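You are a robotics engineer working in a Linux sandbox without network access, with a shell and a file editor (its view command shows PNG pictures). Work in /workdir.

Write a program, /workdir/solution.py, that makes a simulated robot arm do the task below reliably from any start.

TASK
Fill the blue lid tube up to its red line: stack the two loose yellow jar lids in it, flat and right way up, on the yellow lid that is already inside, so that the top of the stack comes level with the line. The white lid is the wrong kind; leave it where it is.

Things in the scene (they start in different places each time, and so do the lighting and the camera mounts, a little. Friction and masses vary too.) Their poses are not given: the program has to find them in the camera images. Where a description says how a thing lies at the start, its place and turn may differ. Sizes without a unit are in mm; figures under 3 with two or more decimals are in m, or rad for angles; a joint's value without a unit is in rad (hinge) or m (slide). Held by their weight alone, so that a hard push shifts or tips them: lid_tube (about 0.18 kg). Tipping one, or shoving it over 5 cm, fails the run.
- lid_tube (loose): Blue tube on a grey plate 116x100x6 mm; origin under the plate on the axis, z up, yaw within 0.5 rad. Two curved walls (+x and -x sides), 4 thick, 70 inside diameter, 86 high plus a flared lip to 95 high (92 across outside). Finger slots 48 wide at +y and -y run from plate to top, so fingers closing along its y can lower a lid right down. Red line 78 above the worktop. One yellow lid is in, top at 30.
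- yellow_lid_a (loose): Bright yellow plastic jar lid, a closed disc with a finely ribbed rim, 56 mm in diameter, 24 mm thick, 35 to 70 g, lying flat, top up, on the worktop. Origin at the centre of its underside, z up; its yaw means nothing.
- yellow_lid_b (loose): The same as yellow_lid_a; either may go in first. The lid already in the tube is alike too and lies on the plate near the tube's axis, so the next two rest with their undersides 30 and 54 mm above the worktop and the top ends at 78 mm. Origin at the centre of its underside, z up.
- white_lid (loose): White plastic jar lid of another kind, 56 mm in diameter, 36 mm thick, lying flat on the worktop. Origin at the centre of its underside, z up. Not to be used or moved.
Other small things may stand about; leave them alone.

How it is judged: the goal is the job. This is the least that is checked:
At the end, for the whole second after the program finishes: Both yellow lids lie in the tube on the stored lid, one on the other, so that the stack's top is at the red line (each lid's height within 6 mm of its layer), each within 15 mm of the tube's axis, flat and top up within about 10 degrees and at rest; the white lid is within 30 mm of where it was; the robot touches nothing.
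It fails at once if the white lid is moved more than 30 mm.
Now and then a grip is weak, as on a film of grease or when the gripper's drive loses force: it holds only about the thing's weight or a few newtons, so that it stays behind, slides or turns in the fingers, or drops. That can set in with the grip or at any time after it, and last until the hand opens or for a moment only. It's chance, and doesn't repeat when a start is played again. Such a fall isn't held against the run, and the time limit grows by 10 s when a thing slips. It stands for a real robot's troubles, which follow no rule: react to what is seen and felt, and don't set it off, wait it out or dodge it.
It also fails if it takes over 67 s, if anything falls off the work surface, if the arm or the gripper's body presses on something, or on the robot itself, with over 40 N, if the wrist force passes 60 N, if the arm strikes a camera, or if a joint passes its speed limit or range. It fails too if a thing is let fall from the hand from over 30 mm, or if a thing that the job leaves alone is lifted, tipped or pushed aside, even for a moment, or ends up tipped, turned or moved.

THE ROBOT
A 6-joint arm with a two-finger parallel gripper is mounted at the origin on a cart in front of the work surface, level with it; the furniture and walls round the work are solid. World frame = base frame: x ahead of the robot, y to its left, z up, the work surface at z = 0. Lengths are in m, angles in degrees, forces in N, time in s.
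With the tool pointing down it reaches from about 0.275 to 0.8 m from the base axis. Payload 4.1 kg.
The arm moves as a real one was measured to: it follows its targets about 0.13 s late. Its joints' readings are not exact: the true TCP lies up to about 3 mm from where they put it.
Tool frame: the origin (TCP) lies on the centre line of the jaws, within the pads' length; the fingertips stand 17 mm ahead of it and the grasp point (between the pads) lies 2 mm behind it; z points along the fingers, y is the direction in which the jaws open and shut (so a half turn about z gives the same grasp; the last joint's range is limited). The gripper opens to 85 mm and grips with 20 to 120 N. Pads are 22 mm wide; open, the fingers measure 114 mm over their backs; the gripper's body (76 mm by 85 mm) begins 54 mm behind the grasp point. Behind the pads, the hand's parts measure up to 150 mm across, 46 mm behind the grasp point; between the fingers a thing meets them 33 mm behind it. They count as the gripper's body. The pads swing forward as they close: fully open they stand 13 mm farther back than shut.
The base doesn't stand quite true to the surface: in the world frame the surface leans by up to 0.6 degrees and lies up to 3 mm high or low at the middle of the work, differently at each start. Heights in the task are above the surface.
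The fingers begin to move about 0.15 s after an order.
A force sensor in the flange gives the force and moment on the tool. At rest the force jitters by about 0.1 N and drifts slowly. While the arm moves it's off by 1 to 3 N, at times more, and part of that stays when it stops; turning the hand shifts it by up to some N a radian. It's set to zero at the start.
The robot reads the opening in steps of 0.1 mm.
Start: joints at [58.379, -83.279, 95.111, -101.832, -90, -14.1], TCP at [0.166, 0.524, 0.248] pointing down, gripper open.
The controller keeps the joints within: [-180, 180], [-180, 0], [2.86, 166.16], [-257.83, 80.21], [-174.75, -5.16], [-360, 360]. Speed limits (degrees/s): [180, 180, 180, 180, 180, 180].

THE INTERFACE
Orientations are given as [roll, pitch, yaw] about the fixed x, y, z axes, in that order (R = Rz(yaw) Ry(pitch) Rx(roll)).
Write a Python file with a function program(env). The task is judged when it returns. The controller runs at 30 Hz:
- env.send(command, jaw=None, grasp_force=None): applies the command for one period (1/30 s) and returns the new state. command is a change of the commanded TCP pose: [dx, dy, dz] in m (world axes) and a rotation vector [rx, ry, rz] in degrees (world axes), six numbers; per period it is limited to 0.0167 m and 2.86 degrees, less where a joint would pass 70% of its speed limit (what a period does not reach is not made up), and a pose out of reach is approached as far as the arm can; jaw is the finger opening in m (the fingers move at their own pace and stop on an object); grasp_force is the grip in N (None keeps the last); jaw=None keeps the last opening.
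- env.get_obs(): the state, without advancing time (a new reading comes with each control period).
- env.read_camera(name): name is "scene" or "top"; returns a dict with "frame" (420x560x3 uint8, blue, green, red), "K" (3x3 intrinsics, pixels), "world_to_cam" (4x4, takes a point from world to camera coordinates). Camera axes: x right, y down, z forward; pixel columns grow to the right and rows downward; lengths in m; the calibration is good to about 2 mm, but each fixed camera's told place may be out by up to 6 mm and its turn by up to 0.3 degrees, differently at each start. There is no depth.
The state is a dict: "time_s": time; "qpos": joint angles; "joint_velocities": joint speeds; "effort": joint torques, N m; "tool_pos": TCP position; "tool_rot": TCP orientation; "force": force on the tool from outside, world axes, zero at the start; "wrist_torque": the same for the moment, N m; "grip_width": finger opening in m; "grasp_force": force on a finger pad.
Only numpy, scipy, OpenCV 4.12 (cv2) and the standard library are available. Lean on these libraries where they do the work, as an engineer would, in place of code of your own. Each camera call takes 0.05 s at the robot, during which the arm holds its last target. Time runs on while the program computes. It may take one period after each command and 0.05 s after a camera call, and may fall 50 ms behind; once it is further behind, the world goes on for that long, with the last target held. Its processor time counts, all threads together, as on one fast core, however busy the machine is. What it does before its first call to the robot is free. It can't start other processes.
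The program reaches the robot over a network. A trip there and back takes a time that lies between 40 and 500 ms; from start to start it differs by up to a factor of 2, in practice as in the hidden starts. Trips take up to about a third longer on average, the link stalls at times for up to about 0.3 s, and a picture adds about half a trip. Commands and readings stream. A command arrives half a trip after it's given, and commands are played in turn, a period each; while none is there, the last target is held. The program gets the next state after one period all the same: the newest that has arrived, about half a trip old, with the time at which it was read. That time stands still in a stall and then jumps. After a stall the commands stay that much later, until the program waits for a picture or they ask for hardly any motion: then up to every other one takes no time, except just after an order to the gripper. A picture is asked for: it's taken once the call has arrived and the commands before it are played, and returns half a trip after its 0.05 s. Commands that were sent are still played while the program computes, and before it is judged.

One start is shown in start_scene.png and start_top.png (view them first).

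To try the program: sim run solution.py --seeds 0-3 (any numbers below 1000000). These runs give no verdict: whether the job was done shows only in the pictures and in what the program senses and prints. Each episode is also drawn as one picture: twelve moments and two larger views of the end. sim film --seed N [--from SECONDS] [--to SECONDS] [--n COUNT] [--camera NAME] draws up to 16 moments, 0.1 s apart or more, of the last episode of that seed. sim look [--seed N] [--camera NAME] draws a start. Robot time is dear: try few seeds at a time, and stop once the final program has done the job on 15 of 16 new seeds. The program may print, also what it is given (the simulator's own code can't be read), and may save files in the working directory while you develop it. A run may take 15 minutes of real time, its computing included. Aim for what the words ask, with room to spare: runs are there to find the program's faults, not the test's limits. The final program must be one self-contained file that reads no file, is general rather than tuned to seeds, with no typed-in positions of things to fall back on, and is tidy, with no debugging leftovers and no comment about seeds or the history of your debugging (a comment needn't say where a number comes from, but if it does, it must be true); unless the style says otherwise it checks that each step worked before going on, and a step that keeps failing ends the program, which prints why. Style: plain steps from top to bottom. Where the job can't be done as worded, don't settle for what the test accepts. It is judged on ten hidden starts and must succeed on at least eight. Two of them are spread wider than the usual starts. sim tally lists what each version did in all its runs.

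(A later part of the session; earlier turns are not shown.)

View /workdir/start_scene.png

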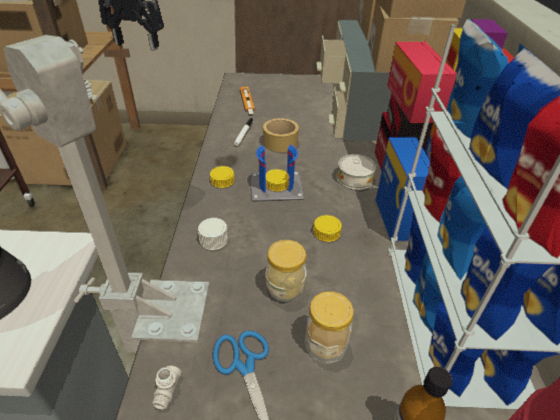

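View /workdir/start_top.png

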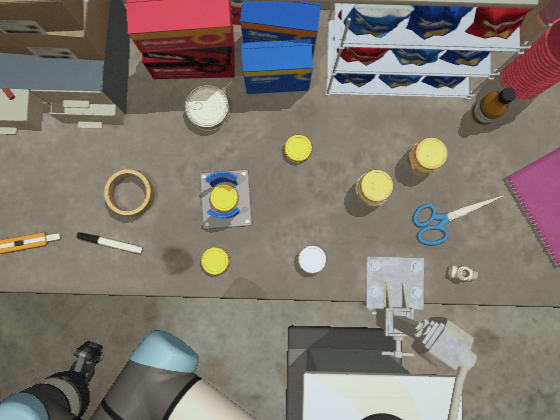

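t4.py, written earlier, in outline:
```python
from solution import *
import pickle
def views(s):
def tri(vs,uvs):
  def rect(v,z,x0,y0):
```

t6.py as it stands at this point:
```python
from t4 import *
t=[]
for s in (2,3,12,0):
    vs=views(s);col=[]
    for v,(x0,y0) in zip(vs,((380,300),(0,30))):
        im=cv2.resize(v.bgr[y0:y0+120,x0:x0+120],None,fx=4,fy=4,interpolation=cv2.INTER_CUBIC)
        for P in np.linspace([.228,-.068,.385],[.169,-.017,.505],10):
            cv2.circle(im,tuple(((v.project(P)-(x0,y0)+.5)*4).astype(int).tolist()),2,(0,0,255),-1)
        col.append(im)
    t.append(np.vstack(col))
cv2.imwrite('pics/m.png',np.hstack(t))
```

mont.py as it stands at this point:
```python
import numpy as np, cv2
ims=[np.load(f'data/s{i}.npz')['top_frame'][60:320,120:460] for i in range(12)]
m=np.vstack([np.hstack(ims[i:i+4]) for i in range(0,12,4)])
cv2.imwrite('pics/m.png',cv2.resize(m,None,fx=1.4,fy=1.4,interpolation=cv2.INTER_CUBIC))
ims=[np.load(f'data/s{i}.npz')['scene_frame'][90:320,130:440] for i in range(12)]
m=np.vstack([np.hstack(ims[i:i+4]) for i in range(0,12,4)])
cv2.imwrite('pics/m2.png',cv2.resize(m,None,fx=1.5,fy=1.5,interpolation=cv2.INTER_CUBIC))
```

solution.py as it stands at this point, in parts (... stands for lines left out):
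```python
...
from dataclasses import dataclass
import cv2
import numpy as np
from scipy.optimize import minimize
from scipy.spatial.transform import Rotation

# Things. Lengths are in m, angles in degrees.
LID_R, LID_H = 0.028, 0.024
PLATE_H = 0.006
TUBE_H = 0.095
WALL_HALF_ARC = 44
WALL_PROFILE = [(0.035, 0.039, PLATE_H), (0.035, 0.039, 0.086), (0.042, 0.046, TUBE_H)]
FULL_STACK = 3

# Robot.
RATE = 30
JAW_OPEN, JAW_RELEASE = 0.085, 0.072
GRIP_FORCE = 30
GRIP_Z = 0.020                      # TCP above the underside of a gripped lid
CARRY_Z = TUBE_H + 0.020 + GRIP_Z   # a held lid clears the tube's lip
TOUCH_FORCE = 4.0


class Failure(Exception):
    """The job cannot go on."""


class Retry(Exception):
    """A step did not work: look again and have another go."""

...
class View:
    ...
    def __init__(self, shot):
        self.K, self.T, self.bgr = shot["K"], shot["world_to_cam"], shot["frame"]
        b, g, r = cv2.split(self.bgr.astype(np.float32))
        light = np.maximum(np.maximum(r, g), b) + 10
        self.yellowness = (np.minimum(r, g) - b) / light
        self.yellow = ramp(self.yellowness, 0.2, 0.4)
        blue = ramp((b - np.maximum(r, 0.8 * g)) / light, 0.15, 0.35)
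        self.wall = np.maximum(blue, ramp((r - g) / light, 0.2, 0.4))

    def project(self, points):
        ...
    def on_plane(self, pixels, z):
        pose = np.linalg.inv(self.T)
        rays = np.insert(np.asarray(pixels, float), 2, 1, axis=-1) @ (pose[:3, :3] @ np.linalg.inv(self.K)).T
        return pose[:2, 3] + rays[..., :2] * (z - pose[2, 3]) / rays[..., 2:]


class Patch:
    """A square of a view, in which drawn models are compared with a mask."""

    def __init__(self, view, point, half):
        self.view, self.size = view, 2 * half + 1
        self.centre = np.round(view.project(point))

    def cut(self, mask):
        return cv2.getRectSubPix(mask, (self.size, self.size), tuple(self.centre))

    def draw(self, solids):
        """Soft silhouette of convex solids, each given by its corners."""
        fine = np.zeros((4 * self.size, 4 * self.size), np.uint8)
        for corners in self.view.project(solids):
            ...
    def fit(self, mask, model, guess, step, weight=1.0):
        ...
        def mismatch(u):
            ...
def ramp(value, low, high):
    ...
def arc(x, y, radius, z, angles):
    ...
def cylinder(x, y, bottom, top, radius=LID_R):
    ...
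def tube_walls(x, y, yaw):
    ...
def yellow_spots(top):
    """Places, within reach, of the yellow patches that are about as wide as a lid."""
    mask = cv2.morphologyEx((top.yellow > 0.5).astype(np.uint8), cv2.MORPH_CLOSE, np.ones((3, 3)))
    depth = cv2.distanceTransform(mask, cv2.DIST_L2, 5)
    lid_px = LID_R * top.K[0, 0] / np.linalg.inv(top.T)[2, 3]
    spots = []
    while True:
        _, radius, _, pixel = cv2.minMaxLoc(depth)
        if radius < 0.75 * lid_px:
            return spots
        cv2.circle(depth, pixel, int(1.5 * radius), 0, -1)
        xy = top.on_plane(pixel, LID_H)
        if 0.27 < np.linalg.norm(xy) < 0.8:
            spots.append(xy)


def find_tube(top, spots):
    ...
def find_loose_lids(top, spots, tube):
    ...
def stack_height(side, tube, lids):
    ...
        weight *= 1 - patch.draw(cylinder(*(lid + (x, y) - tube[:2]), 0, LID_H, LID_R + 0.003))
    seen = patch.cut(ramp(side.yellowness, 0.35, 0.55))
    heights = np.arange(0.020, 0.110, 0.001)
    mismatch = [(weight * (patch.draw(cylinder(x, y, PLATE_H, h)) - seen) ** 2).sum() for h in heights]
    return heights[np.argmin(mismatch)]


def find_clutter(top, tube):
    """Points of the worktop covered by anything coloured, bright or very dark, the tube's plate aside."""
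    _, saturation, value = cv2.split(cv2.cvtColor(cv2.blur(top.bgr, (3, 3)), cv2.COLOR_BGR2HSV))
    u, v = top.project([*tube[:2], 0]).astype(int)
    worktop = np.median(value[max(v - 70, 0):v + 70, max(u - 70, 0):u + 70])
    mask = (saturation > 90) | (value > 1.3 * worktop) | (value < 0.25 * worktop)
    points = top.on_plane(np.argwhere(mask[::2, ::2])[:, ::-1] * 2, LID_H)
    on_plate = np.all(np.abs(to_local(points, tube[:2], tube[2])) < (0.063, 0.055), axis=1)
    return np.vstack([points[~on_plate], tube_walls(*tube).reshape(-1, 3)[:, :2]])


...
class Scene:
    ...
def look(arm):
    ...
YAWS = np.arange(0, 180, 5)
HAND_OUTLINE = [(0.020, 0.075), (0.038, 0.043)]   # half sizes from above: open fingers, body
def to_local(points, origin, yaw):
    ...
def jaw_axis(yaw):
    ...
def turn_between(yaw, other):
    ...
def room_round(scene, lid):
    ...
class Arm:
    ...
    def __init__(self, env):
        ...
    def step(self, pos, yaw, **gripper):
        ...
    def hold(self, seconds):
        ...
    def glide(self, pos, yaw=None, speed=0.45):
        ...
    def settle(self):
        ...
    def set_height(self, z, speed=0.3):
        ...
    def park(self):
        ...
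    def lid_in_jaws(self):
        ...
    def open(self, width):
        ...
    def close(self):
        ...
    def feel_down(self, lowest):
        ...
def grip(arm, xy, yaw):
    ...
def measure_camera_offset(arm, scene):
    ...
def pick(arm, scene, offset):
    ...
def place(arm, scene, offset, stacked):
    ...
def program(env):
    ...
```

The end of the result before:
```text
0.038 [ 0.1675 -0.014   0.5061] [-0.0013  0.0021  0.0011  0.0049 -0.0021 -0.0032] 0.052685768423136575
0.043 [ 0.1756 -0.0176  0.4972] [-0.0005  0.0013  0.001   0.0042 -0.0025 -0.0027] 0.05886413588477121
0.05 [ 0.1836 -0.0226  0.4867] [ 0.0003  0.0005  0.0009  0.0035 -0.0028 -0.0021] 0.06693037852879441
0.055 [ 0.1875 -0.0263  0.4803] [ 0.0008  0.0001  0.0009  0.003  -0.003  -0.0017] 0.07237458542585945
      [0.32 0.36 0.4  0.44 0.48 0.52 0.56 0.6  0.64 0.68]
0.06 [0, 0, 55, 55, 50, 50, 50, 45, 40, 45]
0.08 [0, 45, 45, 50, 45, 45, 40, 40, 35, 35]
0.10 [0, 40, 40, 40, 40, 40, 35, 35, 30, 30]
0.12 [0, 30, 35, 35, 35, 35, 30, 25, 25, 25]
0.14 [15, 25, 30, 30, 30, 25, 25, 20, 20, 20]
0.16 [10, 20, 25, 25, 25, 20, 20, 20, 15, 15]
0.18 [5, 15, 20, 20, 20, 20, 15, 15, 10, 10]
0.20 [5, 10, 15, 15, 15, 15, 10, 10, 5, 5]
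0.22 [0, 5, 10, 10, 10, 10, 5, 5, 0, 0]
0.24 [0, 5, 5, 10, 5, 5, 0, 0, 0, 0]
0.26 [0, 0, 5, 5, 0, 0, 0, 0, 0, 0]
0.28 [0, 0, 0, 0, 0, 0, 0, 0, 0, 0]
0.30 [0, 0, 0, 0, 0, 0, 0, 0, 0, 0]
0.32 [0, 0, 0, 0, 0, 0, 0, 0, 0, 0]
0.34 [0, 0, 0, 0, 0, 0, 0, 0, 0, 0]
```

```bash
cd /workdir; cp solution.py v1.py; python3 - <<'E'
s=open('v1.py').read()
head=s[:s.index("def find_clutter")]
head=head[:head.index("# Robot.")]+'''# Robot. A pose is (x, y, z, yaw, lean, roll); lean is about the jaws' axis, roll is across it.
RATE = 30
JAW_OPEN, JAW_RELEASE = 0.085, 0.072
GRIP_FORCE = 30
TOUCH_FORCE = 4.0
GRIP_Z = 0.020                      # TCP above the underside of a gripped lid
CARRY_Z = TUBE_H + 0.025 + GRIP_Z   # a held lid clears the tube's lip
SHOULDER = np.array([0, 0, 0.1625])
UPPER_ARM, FOREARM, WRIST_SIDE, WRIST_LINK, WRIST_TO_TCP = 0.425, 0.3922, 0.1333, 0.0997, 0.256
# The open hand as spheres (x, y, z, radius) in the tool frame: fingers, linkage, body, wrist.
HAND = np.array(
    [(0, side * y, z, r) for side in (-1, 1)
     for y, z, r in ((0.047, 0, 0.012), (0.048, -0.020, 0.015), (0.055, -0.048, 0.021), (0.050, -0.075, 0.022))]
    + [(0.028 * np.cos(a), 0.033 * np.sin(a), -0.066, 0.012) for a in np.radians(range(0, 360, 45))]
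    + [(0, 0, -z, 0.046) for z in np.arange(0.10, 0.30, 0.03)])

# Fixed furniture: the bench's near edge, and the keep-out zone of the can opener bolted to it.
# The forearm passes there when the hand is upright over the right-hand part of the bench.
BENCH_EDGE_X = 0.30
KEEP_OUT = np.vstack([np.linspace((0.230, -0.055, 0.390), (0.167, -0.014, 0.506), 5),    # crank
                      np.linspace((0.275, 0.005, 0.300), (0.275, 0.000, 0.430), 5),      # head
                      [(0.235, -0.005, 0.430), (0.285, -0.045, 0.430)]])
KEEP_OUT_GAP = 0.022


'''+head[head.index("class Failure"):]
body='''def clutter_mask(top, tube, lids):
    """Whatever else is on the bench and is coloured, bright or very dark."""
    _, saturation, value = cv2.split(cv2.cvtColor(cv2.blur(top.bgr, (3, 3)), cv2.COLOR_BGR2HSV))
    worktop = np.median(Patch(top, [*tube[:2], 0], 70).cut(value))
    mask = ((saturation > 90) | (value > 1.3 * worktop) | (value < 0.25 * worktop)).astype(np.uint8)
    plate = Rotation.from_euler("z", tube[2], degrees=True).apply(PLATE_CORNERS) + (*tube[:2], 0)
    top.paint(mask, [plate, *tube_walls(*tube)], 0, grow=3)
    for lid in lids:
        top.paint(mask, cylinder(*lid, 0, LID_H), 0, grow=3)
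    top.paint(mask, [[(x, y, 0) for x in (-0.3, BENCH_EDGE_X) for y in (-0.8, 1.2)]], 0)
    return mask


@dataclass
class Scene:
    """What one look shows. Places are in the top camera's idea of the world."""
    top: View
    tube: np.ndarray
    lids: list
    stack_top: float


def look(arm):
    arm.park()
    top, side = View(arm.env.read_camera("top")), View(arm.env.read_camera("scene"))
    spots = yellow_spots(top)
    tube = find_tube(top, spots)
    lids = find_loose_lids(top, spots, tube)
    scene = Scene(top, tube, lids, stack_height(side, tube, lids))
    print(f"{arm.state['time_s']:.1f} s: tube at {tube.round(4)}, stack top at {1000 * scene.stack_top:.0f} mm, "
          f"loose lids at {np.round(lids, 4).tolist()}")
    return scene


# ---------------------------------------------------------------- planning

def rotation(poses):
    return Rotation.from_euler("ZYX", np.asarray(poses)[..., 3:] + (0, 0, 180), degrees=True)


def at_height(poses, z):
    poses = np.array(poses, float)
    poses[..., 2] = z
    return poses


def crossed(poses):
    """The upright grasps at the same places, with the jaws a quarter turn on."""
    return at_height(poses, GRIP_Z) * (1, 1, 1, 1, 0, 0) + (0, 0, 0, 90, 0, 0)


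def nearest_twin(pose, yaw):
    """The same grasp, turned by half turns to lie nearest to this yaw without winding up the wrist."""
    twins = [np.array([*pose[:3], pose[3] + 180 * k, *(pose[4:] * (-1) ** k)]) for k in range(-2, 3)]
    return min((twin for twin in twins if abs(twin[3]) <= 190), key=lambda twin: abs(twin[3] - yaw))


def arm_joints(poses):
    """Centres of the elbow and the first wrist joint, for each pose."""
    fingers = rotation(poses).apply([0, 0, 1])
    wrist = poses[:, :3] - WRIST_TO_TCP * fingers
    base = (np.arctan2(wrist[:, 1], wrist[:, 0])
            - np.arcsin(WRIST_SIDE / np.maximum(np.hypot(wrist[:, 0], wrist[:, 1]), WRIST_SIDE)))
    ahead = np.c_[np.cos(base), np.sin(base), 0 * base]
    left = np.cross([0, 0, 1], ahead)
    link = np.cross(left, fingers)
    wrist = wrist - WRIST_SIDE * left + WRIST_LINK * link / np.linalg.norm(link, axis=1, keepdims=True)
    span = np.linalg.norm(wrist - SHOULDER, axis=1)
    lift = (np.arctan2(wrist[:, 2] - SHOULDER[2], np.sum(wrist * ahead, axis=1))
            + np.arccos(np.clip((UPPER_ARM ** 2 + span ** 2 - FOREARM ** 2) / (2 * UPPER_ARM * span), -1, 1)))
    elbow = SHOULDER + UPPER_ARM * (np.cos(lift)[:, None] * ahead + np.outer(np.sin(lift), [0, 0, 1]))
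    return elbow, wrist


def keep_out_gap(poses):
    """Gap between the forearm, with its two joints, and the keep-out zone."""
    elbow, wrist = (joint[:, None] for joint in arm_joints(poses))
    along = np.clip(np.sum((KEEP_OUT - elbow) * (wrist - elbow), axis=2, keepdims=True) / FOREARM ** 2, 0, 1)
    parts = ((elbow + along * (wrist - elbow), 0.038), (elbow, 0.050), (wrist, 0.060))
    return np.min([np.linalg.norm(KEEP_OUT - centre, axis=2).min(axis=1) - r for centre, r in parts], axis=0)


def reachable(poses):
    """Whether the hand can come straight down to each pose, and the arm stay out of the keep-out zone."""
    good = np.ones(len(poses), bool)
    for z in np.linspace(poses[:, 2], CARRY_Z, 3):
        raised = at_height(poses, z)
        span = np.linalg.norm(arm_joints(raised)[1] - SHOULDER, axis=1)
        good &= (keep_out_gap(raised) > KEEP_OUT_GAP) & (0.25 < span) & (span < 0.78)
    return good


class Obstacles:
    """Everything on the bench but one lid, as distance maps for a few heights.

    There is no depth, so a thing's height is bounded by its size: lid-sized, jar-sized or larger.
    """

    def __init__(self, scene, lid):
        self.top = top = scene.top
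        _, labels, stats, _ = cv2.connectedComponentsWithStats(clutter_mask(top, scene.tube, scene.lids))
        width, area = stats[:, 2:4].max(axis=1) * top.pixel_size, stats[:, 4] * top.pixel_size ** 2
        kind = np.select([stats[:, 4] < 6, width < 0.068, area < 0.012], [0, 1, 2], 3)
        kind[0] = 0
        low, medium, tall, tube = ((kind[labels] == k).astype(np.uint8) for k in (1, 2, 3, 4))
        for other in scene.lids:
            if other is not lid:
                top.paint(low, cylinder(*other, 0, LID_H), 1)
        top.paint(tube, at_height(tube_walls(*scene.tube), LID_H), 1)
        self.layers = [(height, top.distance_map(mask))
                       for height, mask in ((0.038, low), (TUBE_H, tube), (0.13, medium), (0.5, tall))]

    def gap(self, poses):
        """Gap between the obstacles and the open hand with the wrist, for each pose."""
        centres = poses[:, None, :3] + np.einsum("nij,mj->nmi", rotation(poses).as_matrix(), HAND[:, :3])
        centres = np.concatenate([centres, arm_joints(poses)[1][:, None]], axis=1)
        where = self.top.index(centres[..., :2])
        gaps = [np.hypot(distance[where], np.maximum(centres[..., 2] - height, 0)) for height, distance in self.layers]
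        return (np.min(gaps, axis=0) - np.append(HAND[:, 3], 0.060)).min(axis=1)

    def cost(self, poses):
        """0 for a pose with plenty of room, 1 for a tight one, infinite for one that won't do."""
        gap = self.gap(poses)
        return np.where(reachable(poses) & (gap > 0.004), ramp(-gap, -0.030, 0) ** 2, np.inf)

    def way_is_clear(self, start, end):
        path = np.linspace(start, nearest_twin(end, start[3]), 30)
        return keep_out_gap(path).min() > 0.8 * KEEP_OUT_GAP and self.gap(path).min() > 0.002


def cheapest(poses, cost, allowed):
    """The allowed pose of least cost, and that cost; (None, inf) if there is none."""
    for i in np.argsort(cost)[:60]:
        if np.isfinite(cost[i]) and allowed(poses[i]):
            return poses[i], cost[i]
    return None, np.inf


def grasps(lid, leans):
    """Grasps all round a lid. A leaning fingertip reaches lower, so the hand stays a little higher."""
    return np.array([(*lid, GRIP_Z + 0.004 * min(lean / 25, 1), yaw, lean, 0)
                     for lean in leans for yaw in range(0, 360 if lean else 180, 5)])


def plan_upright_grasp(scene, lid, start, both_ways=False):
    """The best upright grasp on a lid and its cost. With both_ways, the crossed grasp must do too."""
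    obstacles, poses = Obstacles(scene, lid), grasps(lid, [0])
    cost = obstacles.cost(poses)
    if both_ways:
        cost = np.maximum(cost, obstacles.cost(crossed(poses)))
    cost[cost > 0.5] = np.inf
    cost += 0.1 * np.abs(np.sin(np.radians(poses[:, 3] - (start[3] if both_ways else scene.tube[2]))))
    return cheapest(poses, cost, lambda pose: obstacles.way_is_clear(start, at_height(pose, CARRY_Z)))


def plan_shift(scene, lid, start):
    """A grasp on a lid, leaning if need be, and the same grasp at a free spot where the hand can be upright."""
    obstacles, poses = Obstacles(scene, lid), grasps(lid, range(0, 60, 5))
    grasp, _ = cheapest(poses, obstacles.cost(poses) + poses[:, 4] / 100,
                        lambda pose: obstacles.way_is_clear(start, at_height(pose, CARRY_Z)))
    if grasp is None:
        return None
    spots = scene.tube[:2] + np.mgrid[-0.3:0.3:0.015, -0.2:0.2:0.015].reshape(2, -1).T
    edges = cv2.Canny(cv2.GaussianBlur(scene.top.bgr, (3, 3), 0), 30, 70)
    scene.top.paint(edges, cylinder(*lid, 0, LID_H, 2 * LID_R), 0)
    bare = scene.top.distance_map(edges)[scene.top.index(spots)]
    to_tube = np.linalg.norm(spots - scene.tube[:2], axis=1)
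    free = (bare > 0.04) & (to_tube > 0.11) & (spots[:, 0] > BENCH_EDGE_X + 0.05)
    if not free.any():
        return None
    poses = np.c_[spots, np.tile(grasp[2:], (len(spots), 1))][free]
    cost = (obstacles.cost(poses) + obstacles.cost(crossed(poses))
            + (0.5 * ramp(-bare, -0.06, -0.04) + to_tube + np.linalg.norm(spots - lid, axis=1))[free])
    drop, _ = cheapest(poses, cost,
                       lambda pose: obstacles.way_is_clear(at_height(grasp, CARRY_Z), at_height(pose, CARRY_Z)))
    return None if drop is None else (grasp, drop)


def plan_seat(scene, layer):
    """The pose that seats a held lid on this many lids, rolled only as far as the keep-out zone demands."""
    x, y, yaw = scene.tube
    poses = np.array([(x, y, PLATE_H + layer * LID_H + GRIP_Z + LID_R * np.sin(np.radians(roll)), yaw, 0, -roll)
                      for roll in range(0, 20, 2)])
    poses[:, :2] -= 0.7 * GRIP_Z * rotation(poses).apply([0, 0, 1])[:, :2]
    good = reachable(poses)
    if not good.any():
        raise Failure("the arm cannot reach into the tube")
    return poses[np.argmax(good)]


# ---------------------------------------------------------------- moving

class Arm:
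    """Straight moves of the hand. Targets are places as the top camera sees them; offset corrects them."""

    def __init__(self, env):
        self.env = env
        self.state = env.get_obs()
        self.home = self.pose = self.measured_pose(0)
        self.offset = np.zeros(2)
        self.carrying = False

    def measured_pose(self, near_yaw):
        roll, lean, yaw = self.state["tool_rot"]
        yaw = near_yaw + (yaw - near_yaw + 180) % 360 - 180
        return np.array([*self.state["tool_pos"], yaw, lean, roll % 360 - 180])

    def step(self, pose, **gripper):
        turn = (rotation(pose) * rotation(self.pose).inv()).as_rotvec(degrees=True)
        self.state = self.env.send([*(pose - self.pose)[:3], *turn], **gripper)
        self.pose = pose
        if self.carrying and not self.lid_in_jaws():
            self.carrying = False
            raise Retry("the lid slipped out of the fingers")

    def glide(self, pose, speed):
        """Command a smooth move with this peak speed, without waiting for the arm."""
        start, move = self.pose, pose - self.pose
        length, turn = np.linalg.norm(move[:3]), np.linalg.norm(move[3:])
        swing = np.degrees(np.arctan2(pose[1], pose[0]) - np.arctan2(start[1], start[0]))
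        seconds = max(np.pi / 2 * max(length / speed, turn / 80, abs(move[3] - swing) / 100),
                      np.pi * np.sqrt(length / 3), 0.2)
        for share in (1 - np.cos(np.linspace(0, np.pi, int(seconds * RATE) + 2)[1:])) / 2:
            self.step(start + share * move)

    def settle(self):
        """Wait until the arm has arrived; make up for any motion that the controller cut short."""
        target = self.pose
        for _ in range(3):
            for _ in range(int(1.5 * RATE)):
                self.step(target)
                error = np.abs(self.measured_pose(target[3]) - target)
                if error[:3].max() < 0.001 and error[3:].max() < 0.5:
                    return
            self.pose = self.measured_pose(target[3])
            self.glide(target, 0.1)
        raise Failure("the arm does not reach its target")

    def move_over(self, pose, speed=0.45):
        self.glide(nearest_twin(np.r_[pose[:2] + self.offset, CARRY_Z, pose[3:]], self.pose[3]), speed)

    def set_height(self, z, speed=0.3):
        self.glide(at_height(self.pose, z), speed)

    def park(self):
        """Go back to the start's place, out of the cameras' way."""
        self.glide(np.r_[self.home[:3], self.pose[3], 0, 0], 0.45)
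        self.settle()

    def lid_in_jaws(self):
        return abs(self.state["grip_width"] - 2 * LID_R) < 0.005

    def open(self, width):
        self.carrying = False
        self.step(self.pose, jaw=width)
        for _ in range(3 * RATE):
            self.step(self.pose)
            if self.state["grip_width"] > width - 0.003:
                return
        raise Failure("the gripper does not open")

    def close(self):
        """Close until the fingers stop."""
        self.step(self.pose, jaw=0.0, grasp_force=GRIP_FORCE)
        width, since = self.state["grip_width"], self.state["time_s"]
        for _ in range(3 * RATE):
            self.step(self.pose)
            if abs(self.state["grip_width"] - width) > 0.0003:
                width, since = self.state["grip_width"], self.state["time_s"]
            elif width < JAW_RELEASE - 0.005 and self.state["time_s"] - since > 0.15:
                return

    def feel_down(self, lowest):
        """Creep down until something pushes back; tell whether it did.

        The command never leads the newest reading by much, which bounds the force however late readings are.
        """
        forces = [self.state["force"][2]]
        while self.pose[2] > lowest:
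            self.step(at_height(self.pose, max(self.pose[2] - 0.012 / RATE, self.state["tool_pos"][2] - 0.0016)))
            forces.append(self.state["force"][2])
            if forces[-1] - np.median(forces) > TOUCH_FORCE:
                self.step(at_height(self.pose, self.state["tool_pos"][2] + 0.0003))
                return True
        return False


# ---------------------------------------------------------------- the steps

def grip(arm, grasp):
    """Come down round a lid and close the fingers on it."""
    arm.move_over(grasp)
    arm.set_height(grasp[2])
    arm.settle()
    arm.close()
    if not arm.lid_in_jaws():
        raise Retry("the fingers missed the lid")


def let_go(arm):
    arm.open(JAW_RELEASE)
    arm.set_height(max(CARRY_Z, arm.pose[2]))
    arm.step(arm.pose, jaw=JAW_OPEN)


def carry(arm, grasp, target):
    """Pick a lid up and set it down, by feel, at the target."""
    grip(arm, grasp)
    arm.carrying = True
    arm.set_height(CARRY_Z)
    arm.move_over(target, speed=0.3)
    arm.settle()
    arm.set_height(target[2] + 0.012, speed=0.12)
    arm.settle()
    touched = arm.feel_down(target[2] - 0.012)
    print(f"touched {touched} at {1000 * (arm.pose[2] - target[2]):.1f} mm", grasp.round(3), target.round(3))
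    let_go(arm)


def shift_a_lid(arm, scene):
    """Move a lid that an upright hand cannot take to a free spot; return the pose in which it was left."""
    for lid in sorted(scene.lids, key=lambda lid: -lid[1]):
        plan = plan_shift(scene, lid, arm.pose)
        if plan:
            carry(arm, *plan)
            return plan[1]
    raise Failure("no loose lid can be reached safely")


def best_upright_grasp(arm, scene, both_ways=False):
    plans = [plan_upright_grasp(scene, lid, arm.pose, both_ways) for lid in scene.lids]
    return min(plans, key=lambda plan: plan[1])[0]


def calibrate(arm, scene):
    """Centre a lid between the jaws in two crossing directions, then see where the camera thinks it is."""
    pose = best_upright_grasp(arm, scene, both_ways=True)
    if pose is None:
        pose = shift_a_lid(arm, scene)
    else:
        grip(arm, pose)
        let_go(arm)
    grip(arm, crossed(pose))
    let_go(arm)
    scene = look(arm)
    offset = min((pose[:2] - lid for lid in scene.lids), key=np.linalg.norm, default=np.inf)
    if np.linalg.norm(offset) > 0.018:
        raise Retry("the centred lid is not where it was left")
    arm.offset = offset
    print(f"camera offset {(1000 * offset).round(1)} mm")
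    return scene


def program(env):
    arm = Arm(env)
    try:
        scene = look(arm)
        calibrated = False
        for _ in range(9):
            stacked = round((scene.stack_top - PLATE_H) / LID_H)
            if stacked == FULL_STACK:
                break
            if not scene.lids:
                raise Failure("a lid is missing")
            try:
                if not calibrated:
                    scene, calibrated = calibrate(arm, scene), True
                    continue
                grasp = best_upright_grasp(arm, scene)
                if grasp is None:
                    shift_a_lid(arm, scene)
                else:
                    carry(arm, grasp, plan_seat(scene, stacked))
            except Retry as reason:
                print(arm.state["time_s"], reason)
                let_go(arm)
            scene = look(arm)
    except Failure as reason:
        print(f"stopped: {reason}")
'''
s=head+body
s=s.replace("PLATE_H = 0.006\n","PLATE_H = 0.006\nPLATE_CORNERS = [(x, y, PLATE_H) for x in (-0.058, 0.058) for y in (-0.050, 0.050)]\n")
s=s.replace('''        b, g, r = cv2.split(self.bgr''','''        self.pixel_size = (np.linalg.inv(self.T)[2, 3] - LID_H) / self.K[0, 0]   # seen from above
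        b, g, r = cv2.split(self.bgr''')
s=s.replace('''rays[..., 2:]

''','''rays[..., 2:]

    def index(self, places):
        """Rows and columns of these places at a lid's height."""
        pixels = np.round(self.project(np.insert(places, 2, LID_H, axis=-1))).astype(int)
        return tuple(np.clip(pixels[..., 1 - k], 0, self.bgr.shape[k] - 1) for k in (0, 1))

    def paint(self, mask, solids, value, grow=0):
        for corners in solids:
            hull = cv2.convexHull(np.round(self.project(corners)).astype(np.int32))
            cv2.fillConvexPoly(mask, hull, value)
            cv2.polylines(mask, [hull], True, value, 2 * grow + 1)

    def distance_map(self, mask):
        return cv2.distanceTransform((mask == 0).astype(np.uint8), cv2.DIST_L2, 5) * self.pixel_size

''',1)
s=s.replace("lid_px = LID_R * top.K[0, 0] / np.linalg.inv(top.T)[2, 3]","lid_px = LID_R / top.pixel_size")
open('solution.py','w').write(s)
E
cat > t8.py <<'E'
from solution import *
import time
np.set_printoptions(precision=3,suppress=True,linewidth=200)
home=np.array([.166,.524,.248,72.5,0,0]);tiles=[]
for i in range(14):
    d=np.load(f'data/s{i}.npz')
    class E:
        def read_camera(s,n): return {k:d[n+'_'+k] for k in ('frame','K','world_to_cam')}
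    class A:
        env=E();state={'time_s':0}
        def park(s):pass
    print('seed',i);sc=look(A());im=sc.top.bgr.copy()
    sp=plan_seat(sc,1);print('  seat',sp,rotation(sp).apply([0,0,1]))
    ob=Obstacles(sc,sc.lids[0])
    for (h,D),c in zip(ob.layers,((0,255,0),(255,255,0),(0,128,255),(255,0,255))): im[D==0]=im[D==0]//2+np.array(c)//2
    for l in sc.lids:
        t=time.time();a=plan_upright_grasp(sc,l,home);b=plan_upright_grasp(sc,l,home,True);p=plan_shift(sc,l,home);ob=Obstacles(sc,l)
        print('  ',l,'up',None if a[0] is None else (a[0][3],ob.gap(a[0][None])),'both',b[0] is not None,'shift',p and (p[0][3:5],p[1][:2],ob.gap(np.array([*p,crossed(p[1])])),keep_out_gap(np.array(p))),'%.2f'%(time.time()-t))
        if p and b[0] is None:
            u=[tuple(sc.top.project([*q[:2],.024]).astype(int).tolist()) for q in p];cv2.line(im,*u,(0,0,255));cv2.circle(im,u[1],14,(0,0,255))
            w=p[0][:3]-.15*rotation(p[0]).apply([0,0,1]);cv2.line(im,u[0],tuple(sc.top.project([*w[:2],.024]).astype(int).tolist()),(255,255,255),2)
    tiles.append(im[60:320,100:440])
m=np.vstack([np.hstack(tiles[i:i+4]) for i in (0,4,8)])
cv2.imwrite('pics/m.png',cv2.resize(m,None,fx=1.4,fy=1.4))
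E
python3 t8.py
```

View /workdir/pics/m.png

```text
seed 0
0.0 s: tube at [  0.442   0.395 -28.059], stack top at 28 mm, loose lids at [[0.6031, 0.2295], [0.3907, 0.2432]]
  seat [  0.442   0.395   0.05  -28.059   0.      0.   ] [-0. -0. -1.]
   [0.603 0.229] up None both False shift (array([ 5., 15.]), array([0.547, 0.285]), array([0.039, 0.048, 0.054]), array([0.028, 0.048])) 0.09
   [0.391 0.243] up None both False shift (array([140.,   5.]), array([0.397, 0.255]), array([0.049, 0.035, 0.029]), array([0.026, 0.029])) 0.08
seed 1
0.0 s: tube at [ 0.515  0.35  25.802], stack top at 28 mm, loose lids at [[0.5079, 0.1809], [0.627, 0.2641]]
  seat [ 0.515  0.35   0.05  25.802  0.     0.   ] [ 0. -0. -1.]
   [0.508 0.181] up None both False shift (array([90., 20.]), array([0.395, 0.255]), array([0.047, 0.03 , 0.025]), array([0.022, 0.054])) 0.09
   [0.627 0.264] up None both False shift (array([30.,  5.]), array([0.395, 0.255]), array([0.027, 0.023, 0.031]), array([0.039, 0.025])) 0.08
seed 2
0.0 s: tube at [  0.583   0.261 -23.536], stack top at 29 mm, loose lids at [[0.5926, 0.1275], [0.4464, 0.3424]]
  seat [  0.584   0.263   0.054 -23.536   0.     -8.   ] [-0.056 -0.128 -0.99 ]
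   [0.593 0.128] up None both False shift None 0.07
   [0.446 0.342] up (np.float64(155.0), array([0.062])) both True shift (array([0., 0.]), array([0.448, 0.346]), array([0.054, 0.057, 0.048]), array([0.045, 0.046])) 0.08
seed 3
0.0 s: tube at [0.478 0.351 5.058], stack top at 28 mm, loose lids at [[0.6517, 0.1644], [0.5157, 0.1874]]
  seat [0.478 0.351 0.05  5.058 0.    0.   ] [ 0. -0. -1.]
   [0.652 0.164] up None both False shift (array([140.,  40.]), array([0.358, 0.241]), array([0.025, 0.006, 0.036]), array([0.038, 0.078])) 0.08
   [0.516 0.187] up None both False shift (array([110.,  20.]), array([0.358, 0.241]), array([0.053, 0.036, 0.017]), array([0.024, 0.053])) 0.08
seed 4
0.0 s: tube at [  0.479   0.277 -24.802], stack top at 29 mm, loose lids at [[0.4283, 0.1412], [0.3889, 0.3866]]
  seat [  0.479   0.277   0.05  -24.802   0.      0.   ] [-0. -0. -1.]
   [0.428 0.141] up None both False shift (array([130.,  30.]), array([0.359, 0.242]), array([0.035, 0.026, 0.037]), array([0.022, 0.066])) 0.09
   [0.389 0.387] up (np.float64(155.0), array([0.043])) both True shift (array([0., 0.]), array([0.404, 0.392]), array([0.034, 0.029, 0.05 ]), array([0.062, 0.062])) 0.09
seed 5
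0.0 s: tube at [  0.477   0.347 -12.402], stack top at 29 mm, loose lids at [[0.449, 0.1781], [0.3491, 0.3303]]
  seat [  0.477   0.347   0.05  -12.402   0.      0.   ] [-0. -0. -1.]
   [0.449 0.178] up None both False shift (array([60., 20.]), array([0.372, 0.252]), array([0.062, 0.008, 0.015]), array([0.023, 0.049])) 0.08
   [0.349 0.33 ] up (np.float64(170.0), array([0.042])) both True shift (array([0., 0.]), array([0.357, 0.282]), array([0.042, 0.046, 0.028]), array([0.053, 0.036])) 0.08
seed 6
0.0 s: tube at [ 0.513  0.247 -6.93 ], stack top at 29 mm, loose lids at [[0.3305, 0.3268], [0.6306, 0.2128]]
  seat [ 0.513  0.247  0.051 -6.93   0.    -2.   ] [-0.004 -0.035 -0.999]
   [0.33  0.327] up (np.float64(175.0), array([0.098])) both True shift (array([0., 0.]), array([0.363, 0.317]), array([0.1  , 0.074, 0.05 ]), array([0.053, 0.047])) 0.09
   [0.631 0.213] up None both False shift (array([40., 10.]), array([0.543, 0.362]), array([0.021, 0.038, 0.026]), array([0.03 , 0.077])) 0.09
seed 7
0.0 s: tube at [  0.427   0.367 -15.325], stack top at 30 mm, loose lids at [[0.386, 0.2597], [0.5578, 0.3039]]
  seat [  0.427   0.368   0.05  -15.325   0.      0.   ] [-0. -0. -1.]
   [0.386 0.26 ] up (np.float64(35.0), array([0.03])) both True shift (array([60.,  0.]), array([0.367, 0.243]), array([0.031, 0.031, 0.036]), array([0.025, 0.024])) 0.09
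   [0.558 0.304] up (np.float64(165.0), array([0.052])) both True shift (array([0., 0.]), array([0.547, 0.288]), array([0.054, 0.055, 0.035]), array([0.04 , 0.031])) 0.09
seed 8
0.0 s: tube at [ 0.399  0.402 16.513], stack top at 28 mm, loose lids at [[0.4575, 0.2845], [0.5721, 0.2139]]
  seat [ 0.399  0.401  0.05  16.513  0.     0.   ] [ 0. -0. -1.]
   [0.458 0.285] up (np.float64(30.0), array([0.03])) both True shift (array([65.,  0.]), array([0.459, 0.291]), array([0.036, 0.036, 0.037]), array([0.033, 0.034])) 0.08
   [0.572 0.214] up None both False shift (array([90., 15.]), array([0.579, 0.411]), array([0.04 , 0.012, 0.023]), array([0.035, 0.1  ])) 0.09
seed 9
0.0 s: tube at [ 0.433  0.29  15.693], stack top at 30 mm, loose lids at [[0.3727, 0.3946], [0.5833, 0.2542]]
  seat [ 0.433  0.29   0.05  15.693  0.     0.   ] [ 0. -0. -1.]
   [0.373 0.395] up (np.float64(50.0), array([0.03])) both True shift (array([60.,  0.]), array([0.373, 0.39 ]), array([0.031, 0.028, 0.035]), array([0.066, 0.065])) 0.10
   [0.583 0.254] up None both False shift (array([105.,  10.]), array([0.538, 0.375]), array([0.034, 0.025, 0.028]), array([0.042, 0.085])) 0.09
seed 10
0.0 s: tube at [  0.554   0.375 -20.965], stack top at 29 mm, loose lids at [[0.587, 0.2124], [0.4875, 0.1527]]
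  seat [  0.554   0.375   0.05  -20.965   0.      0.   ] [-0. -0. -1.]
   [0.587 0.212] up None both False shift (array([30., 20.]), array([0.479, 0.265]), array([0.032, 0.028, 0.038]), array([0.031, 0.038])) 0.09
   [0.488 0.153] up None both False shift (array([70., 30.]), array([0.449, 0.265]), array([0.026, 0.018, 0.037]), array([0.025, 0.062])) 0.09
seed 11
0.0 s: tube at [  0.392   0.262 -27.117], stack top at 29 mm, loose lids at [[0.3416, 0.3896], [0.5032, 0.1384]]
  seat [  0.392   0.262   0.05  -27.117   0.      0.   ] [-0. -0. -1.]
   [0.342 0.39 ] up (np.float64(155.0), array([0.032])) both True shift (array([60.,  0.]), array([0.452, 0.377]), array([0.038, 0.052, 0.026]), array([0.07 , 0.055])) 0.08
   [0.503 0.138] up None both False shift (array([95., 30.]), array([0.482, 0.332]), array([0.038, 0.022, 0.029]), array([0.023, 0.097])) 0.09
seed 12
0.0 s: tube at [  0.46    0.335 -19.123], stack top at 27 mm, loose lids at [[0.4686, 0.1694], [0.3537, 0.2596]]
  seat [  0.46    0.335   0.05  -19.123   0.      0.   ] [-0. -0. -1.]
   [0.469 0.169] up None both False shift (array([110.,  25.]), array([0.595, 0.405]), array([0.038, 0.011, 0.006]), array([0.03 , 0.115])) 0.09
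   [0.354 0.26 ] up (np.float64(165.0), array([0.03])) both True shift (array([0., 0.]), array([0.355, 0.255]), array([0.044, 0.043, 0.042]), array([0.03 , 0.029])) 0.09
seed 13
0.0 s: tube at [  0.517   0.339 -13.997], stack top at 30 mm, loose lids at [[0.6146, 0.0988], [0.3757, 0.2934]]
  seat [  0.517   0.339   0.05  -13.997   0.      0.   ] [-0. -0. -1.]
   [0.615 0.099] up None both False shift None 0.09
   [0.376 0.293] up (np.float64(165.0), array([0.058])) both True shift (array([0., 0.]), array([0.382, 0.289]), array([0.058, 0.053, 0.027]), array([0.037, 0.036])) 0.09
```

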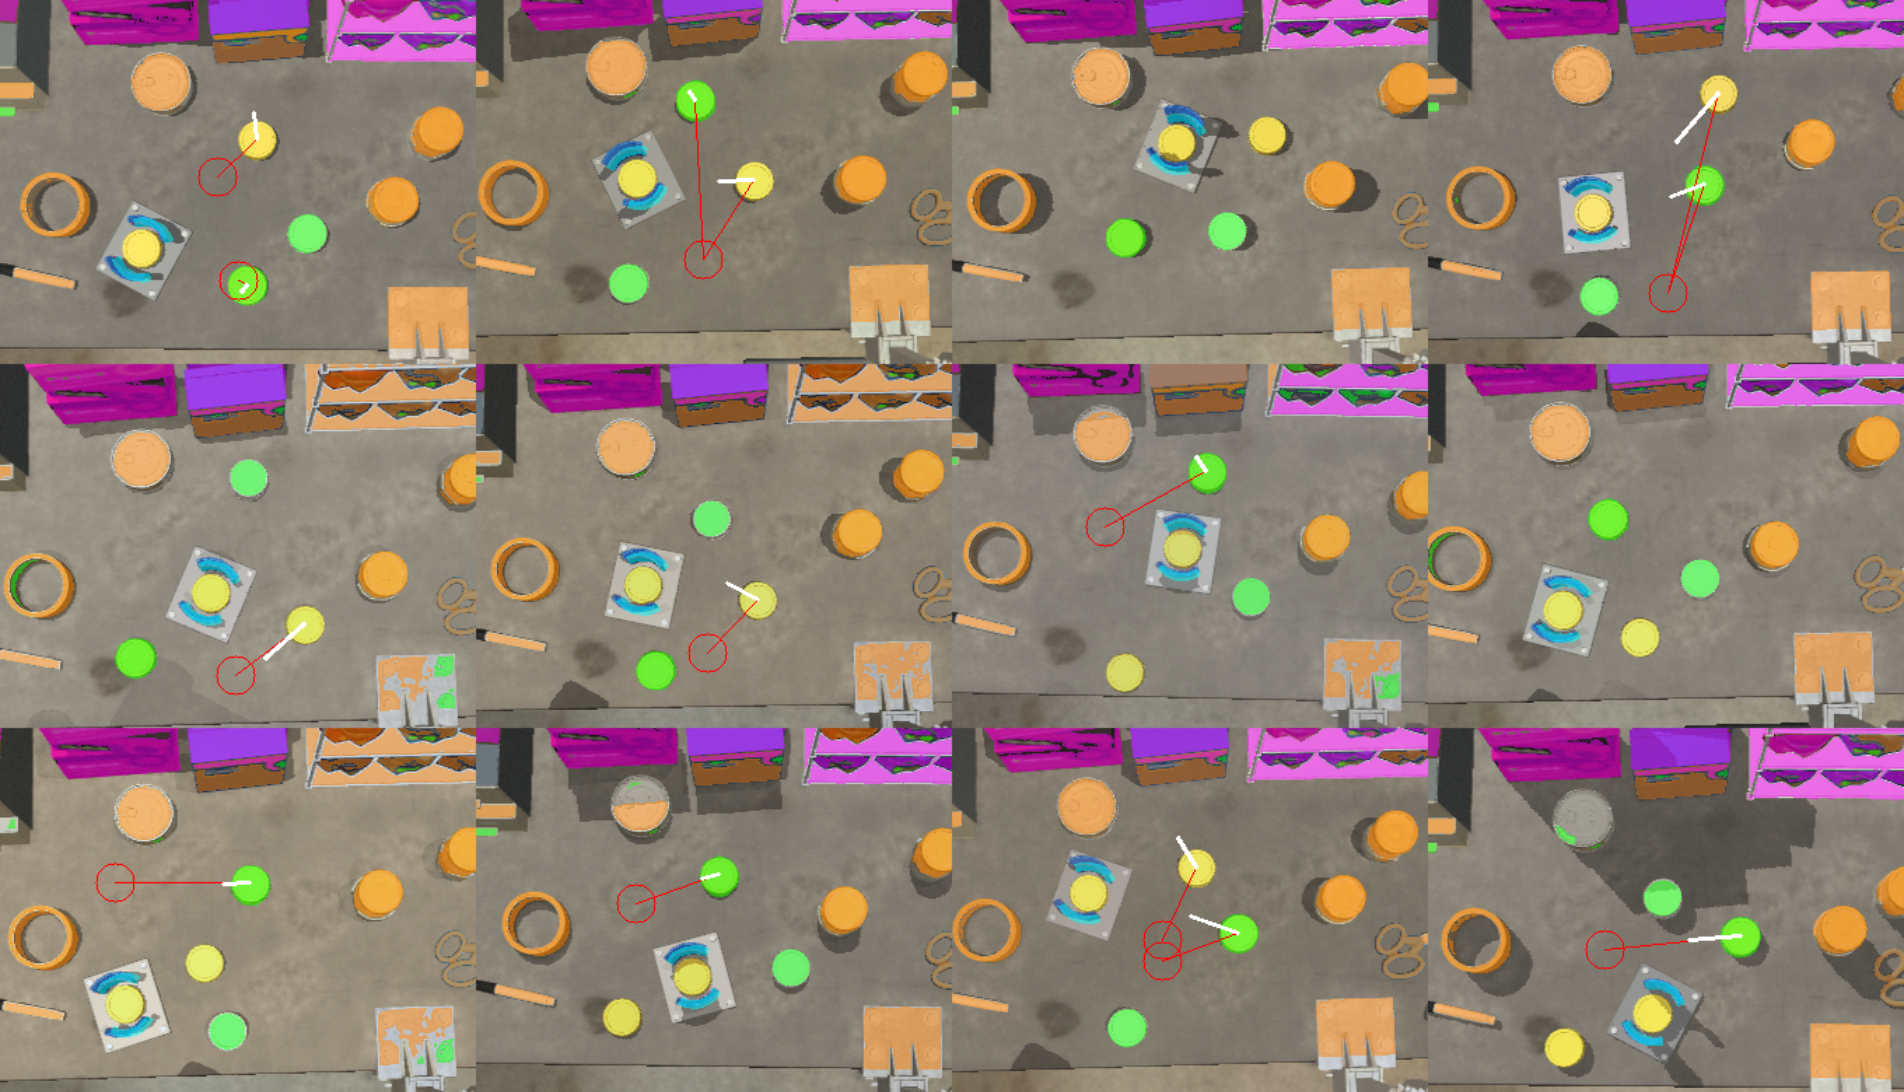

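```bash
cd /workdir; cat > t9.py <<'E'
from solution import *
np.set_printoptions(precision=3,suppress=True,linewidth=250)
def load(i):
    d=np.load(f'data/s{i}.npz')
    class E:
        def read_camera(s,n): return {k:d[n+'_'+k] for k in ('frame','K','world_to_cam')}
    class A:
        env=E();state={'time_s':0}
        def park(s):pass
    return look(A())
home=np.array([.166,.524,.248,72.5,0,0])
if __name__=='__main__':
  for i in (2,13):
    sc=load(i);l=sc.lids[0];ob=Obstacles(sc,l)
    P=grasps(l,range(5,60,5));g=ob.gap(P).reshape(11,72);k=np.min([keep_out_gap(at_height(P,z)) for z in (.024,.08,.14)],0).reshape(11,72)
    print('yaw   ',' '.join('%7d'%y for y in range(0,200,10)))
    for a in range(11): print('%5d '%(5+5*a),' '.join('%3d/%3d'%(g[a,j]*1000,k[a,j]*1000) for j in range(0,40,2)))
    c=ob.cost(P);print(np.isfinite(c).sum(),[(P[j][3:5],ob.way_is_clear(home,at_height(P[j],CARRY_Z))) for j in np.argsort(c)[:5]])
  print(keep_out_gap(np.array([[.598,.23,z,0,0,0] for z in (.02,.08,.135)])))
E
python3 t9.py
```

```text
0.0 s: tube at [  0.583   0.261 -23.536], stack top at 29 mm, loose lids at [[0.5926, 0.1275], [0.4464, 0.3424]]
yaw          0      10      20      30      40      50      60      70      80      90     100     110     120     130     140     150     160     170     180     190
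    5   14/ -4  18/ -4  22/ -4  28/ -3  35/ -3  42/ -2  40/ -2  40/ -2  40/ -3  39/ -4  30/ -6  20/ -8  14/ -9   8/-11   6/-13  10/-14  12/-15  13/-16  15/-16  19/-16
   10   14/ -4  15/ -3  19/ -2  22/ -2  30/ -1  35/ -1  34/  0  32/  0  32/  0  32/  0  32/ -2  24/ -5  15/ -8   8/-12   7/-16   8/-19  10/-23  13/-25  18/-26  22/-25
   15   10/ -4  14/ -3  15/ -2  19/ -1  24/  0  30/  0  27/  2  24/  3  24/  3  22/  3  25/  4  26/  0  18/ -4  12/ -9   6/-15   5/-21   8/-27  11/-33  15/-34  13/-28
   20  -11/  2  -4/  4   9/  5  14/  5  18/  5  24/  5  19/  5  16/  5  15/  7  14/  8  17/  7  20/  7  22/  2  12/ -3   7/-10   4/-17   5/-24   7/-32  11/-32   8/-25
   25  -32/ 12 -16/ 11   0/ 12   7/ 16  13/ 17  19/ 15  14/ 12  10/ 10   7/ 10   7/ 12   9/ 12  12/ 11  17/ 10  13/  3   7/ -3   3/-11   3/-19   3/-30   5/-33   3/-30
   30  -39/ -1 -18/ -2 -21/  0  -6/  4   8/ 11  13/ 19   7/ 23   2/ 18  -1/ 15   0/ 15   0/ 17   6/ 15  11/ 14   8/ 11   7/  3   4/ -5   2/-16   0/-29   1/-32  -1/-33
   35  -43/ -8 -29/ -7 -39/ -5 -19/  0  -4/  5   8/ 13   1/ 22  -4/ 29  -8/ 23 -10/ 20  -6/ 20   0/ 21   7/ 18   3/ 16   3/ 10  -1/  0  -9/-12 -12/-26 -13/-35 -12/-29
   40  -43/ -8 -41/ -7 -46/ -4 -34/  0 -21/  8   0/ 13  -2/ 21 -11/ 30 -17/ 33 -17/ 26 -12/ 24  -4/ 24   3/ 24   1/ 20   2/ 15 -16/  6 -29/ -8 -32/-26 -33/-33 -32/-27
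   45  -46/ -6 -46/ -4 -46/ -1 -46/  2 -34/  9 -13/ 16  -8/ 24 -18/ 31 -24/ 39 -24/ 34 -16/ 29  -8/ 27  -2/ 27  -3/ 26   1/ 21 -23/ 11 -49/ -4 -54/-23 -55/-34 -53/-27
   50  -60/  9 -60/ 12 -57/ 14 -49/ 14 -46/ 15 -23/ 19 -13/ 27 -27/ 35 -33/ 41 -33/ 44 -21/ 36 -16/ 32 -12/ 30  -6/ 27   2/ 24 -20/ 17 -46/  0 -60/-21 -60/-35 -55/-32
   55  -57/ 28 -60/ 31 -55/ 32 -60/ 31 -49/ 29 -30/ 27 -17/ 30 -35/ 38 -42/ 45 -40/ 51 -24/ 44 -25/ 38 -21/ 35  -7/ 32   1/ 26 -14/ 19 -41/  3 -60/-20 -60/-30 -55/-33
2 [(array([55., 30.]), np.False_), (array([60., 30.]), np.False_), (array([200.,  55.]), np.False_), (array([205.,  55.]), np.False_), (array([210.,  55.]), np.False_)]
0.0 s: tube at [  0.517   0.339 -13.997], stack top at 30 mm, loose lids at [[0.6146, 0.0988], [0.3757, 0.2934]]
yaw          0      10      20      30      40      50      60      70      80      90     100     110     120     130     140     150     160     170     180     190
    5   35/ -6  37/ -6  36/ -6  37/ -5  38/ -5  39/ -5  35/ -5  31/ -5  24/ -5  17/ -5   8/ -5   3/ -4   2/ -4   3/ -5   7/ -6  14/ -6  21/ -6  24/ -6  23/ -6  22/ -5
   10   12/ -6  12/ -6  12/ -6  15/ -5  19/ -5  26/ -4  33/ -3  31/ -2  29/ -3  20/ -3  12/ -3   4/ -5   2/ -8   2/-11   6/-13  10/-15  16/-15  17/-14  15/-13  13/-12
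   15  -11/ -2 -10/ -1 -11/ -1  -3/ -1   6/ -1  16/ -2  28/ -2  29/ -1  29/  0  23/  0  14/ -1   7/ -4   3/ -8   1/-13   2/-18   5/-22  10/-24  10/-22   5/-18   3/-17
   20  -33/ 10 -33/ 12 -29/ 11 -18/ 10  -3/  8  13/  5  28/  3  27/  1  28/  1  27/  3  17/  2   9/  0   3/ -6   0/-13   0/-20   1/-27   4/-32   3/-27  -1/-19  -5/-19
   25  -46/  3 -46/  1 -38/  2 -21/  5  -1/ 10  14/ 15  24/ 12  25/  8  26/  5  27/  5  21/  7  11/  5   4/ -1   0/ -8  -1/-17  -2/-26   0/-36  -3/-28  -9/-24 -15/-25
   30  -46/ -5 -46/ -7 -38/ -7 -20/ -4  -1/  0  13/  7  22/ 16  22/ 18  24/ 12  27/  9  22/  9  14/ 10   4/  5  -1/ -2  -2/-11  -5/-22  -4/-32  -7/-29 -16/-30 -24/-30
   35  -46/ -6 -46/ -8 -38/ -7 -20/ -5  -1/ -2  12/  3  19/ 11  18/ 20  25/ 21  27/ 15  22/ 13  15/ 13   6/ 12   0/  4  -3/ -5  -7/-16  -9/-29 -13/-30 -23/-35 -33/-30
   40  -46/ -6 -46/ -7 -35/ -7 -25/ -4 -11/  0   2/  5  15/ 10  18/ 18  24/ 27  27/ 22  22/ 17  17/ 16   7/ 16   0/ 11  -5/  0 -22/-10 -30/-26 -33/-34 -33/-36 -38/-34
   45  -57/  3 -60/  5 -55/  3 -45/  1 -29/  2  -9/  8   4/ 15  17/ 19  21/ 27  27/ 31  22/ 23  13/ 20   2/ 18   0/ 17 -13/  7 -42/ -5 -52/-22 -54/-34 -55/-36 -53/-33
   50  -60/ 26 -57/ 26 -60/ 24 -60/ 20 -47/ 13 -25/ 11  -7/ 17  11/ 24  21/ 29  27/ 36  22/ 31  10/ 26  -1/ 22   1/ 18 -14/ 13 -43/  0 -60/-18 -60/-34 -60/-30 -60/-33
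   55  -57/ 46 -60/ 46 -55/ 43 -51/ 37 -60/ 30 -43/ 22 -20/ 21   1/ 27   8/ 33  21/ 38  22/ 39   9/ 33   2/ 29   2/ 24  -7/ 18 -37/  4 -60/-15 -60/-33 -60/-21 -60/-32
31 [(array([90., 50.]), np.True_), (array([90., 45.]), np.True_), (array([90., 40.]), np.True_), (array([85., 40.]), np.True_), (array([95., 45.]), np.True_)]
[0.022 0.011 0.012]
```

```bash
cd /workdir; cat > t6.py <<'E'
from t4 import *
V=[views(s) for s in range(14)]
def avg(k,grid):
    ims=[]
    for vs in V:
        uv=vs[k].project(grid).astype(np.float32)
        ims.append(cv2.remap(cv2.cvtColor(vs[k].bgr,cv2.COLOR_BGR2GRAY),uv[...,0],uv[...,1],cv2.INTER_CUBIC,borderMode=cv2.BORDER_REPLICATE))
    sh=[np.array(cv2.minMaxLoc(cv2.matchTemplate(p,ims[3][100:-100,100:-100],cv2.TM_CCOEFF_NORMED))[3])-100 for p in ims]
    m=np.median(sh,0);print(m/3)
    return cv2.cvtColor(cv2.warpAffine(ims[3],np.float32([[1,0,m[0]],[0,1,m[1]]]),(600,600)),cv2.COLOR_GRAY2BGR)
a=np.mgrid[0:600,0:600]/3000
out=[]
for z in (.38,.43):
    im=avg(0,np.dstack([.15+a[0],-.12+a[1],0*a[0]+z]))
    for p in KEEP_OUT:
        if abs(p[2]-z)<.025: cv2.circle(im,(int((p[1]+.12)*3000),int((p[0]-.15)*3000)),4,(0,0,255),-1)
    cv2.line(im,(360,0),(360,600),(0,255,0));cv2.line(im,(0,300),(600,300),(0,255,0));out.append(im)
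im=avg(1,np.dstack([.16+a[1],0*a[0]-.02,.48-a[0]]))
for p in KEEP_OUT: cv2.circle(im,(int((p[0]-.16)*3000),int((.48-p[2])*3000)),4,(0,0,255),-1)
cv2.imwrite('pics/m.png',np.hstack(out+[im]))
E
python3 t6.py
```

View /workdir/pics/m.png

```text
[5.6667 2.1667]
[4.8333 2.    ]
[ 3.1667 -7.6667]
```

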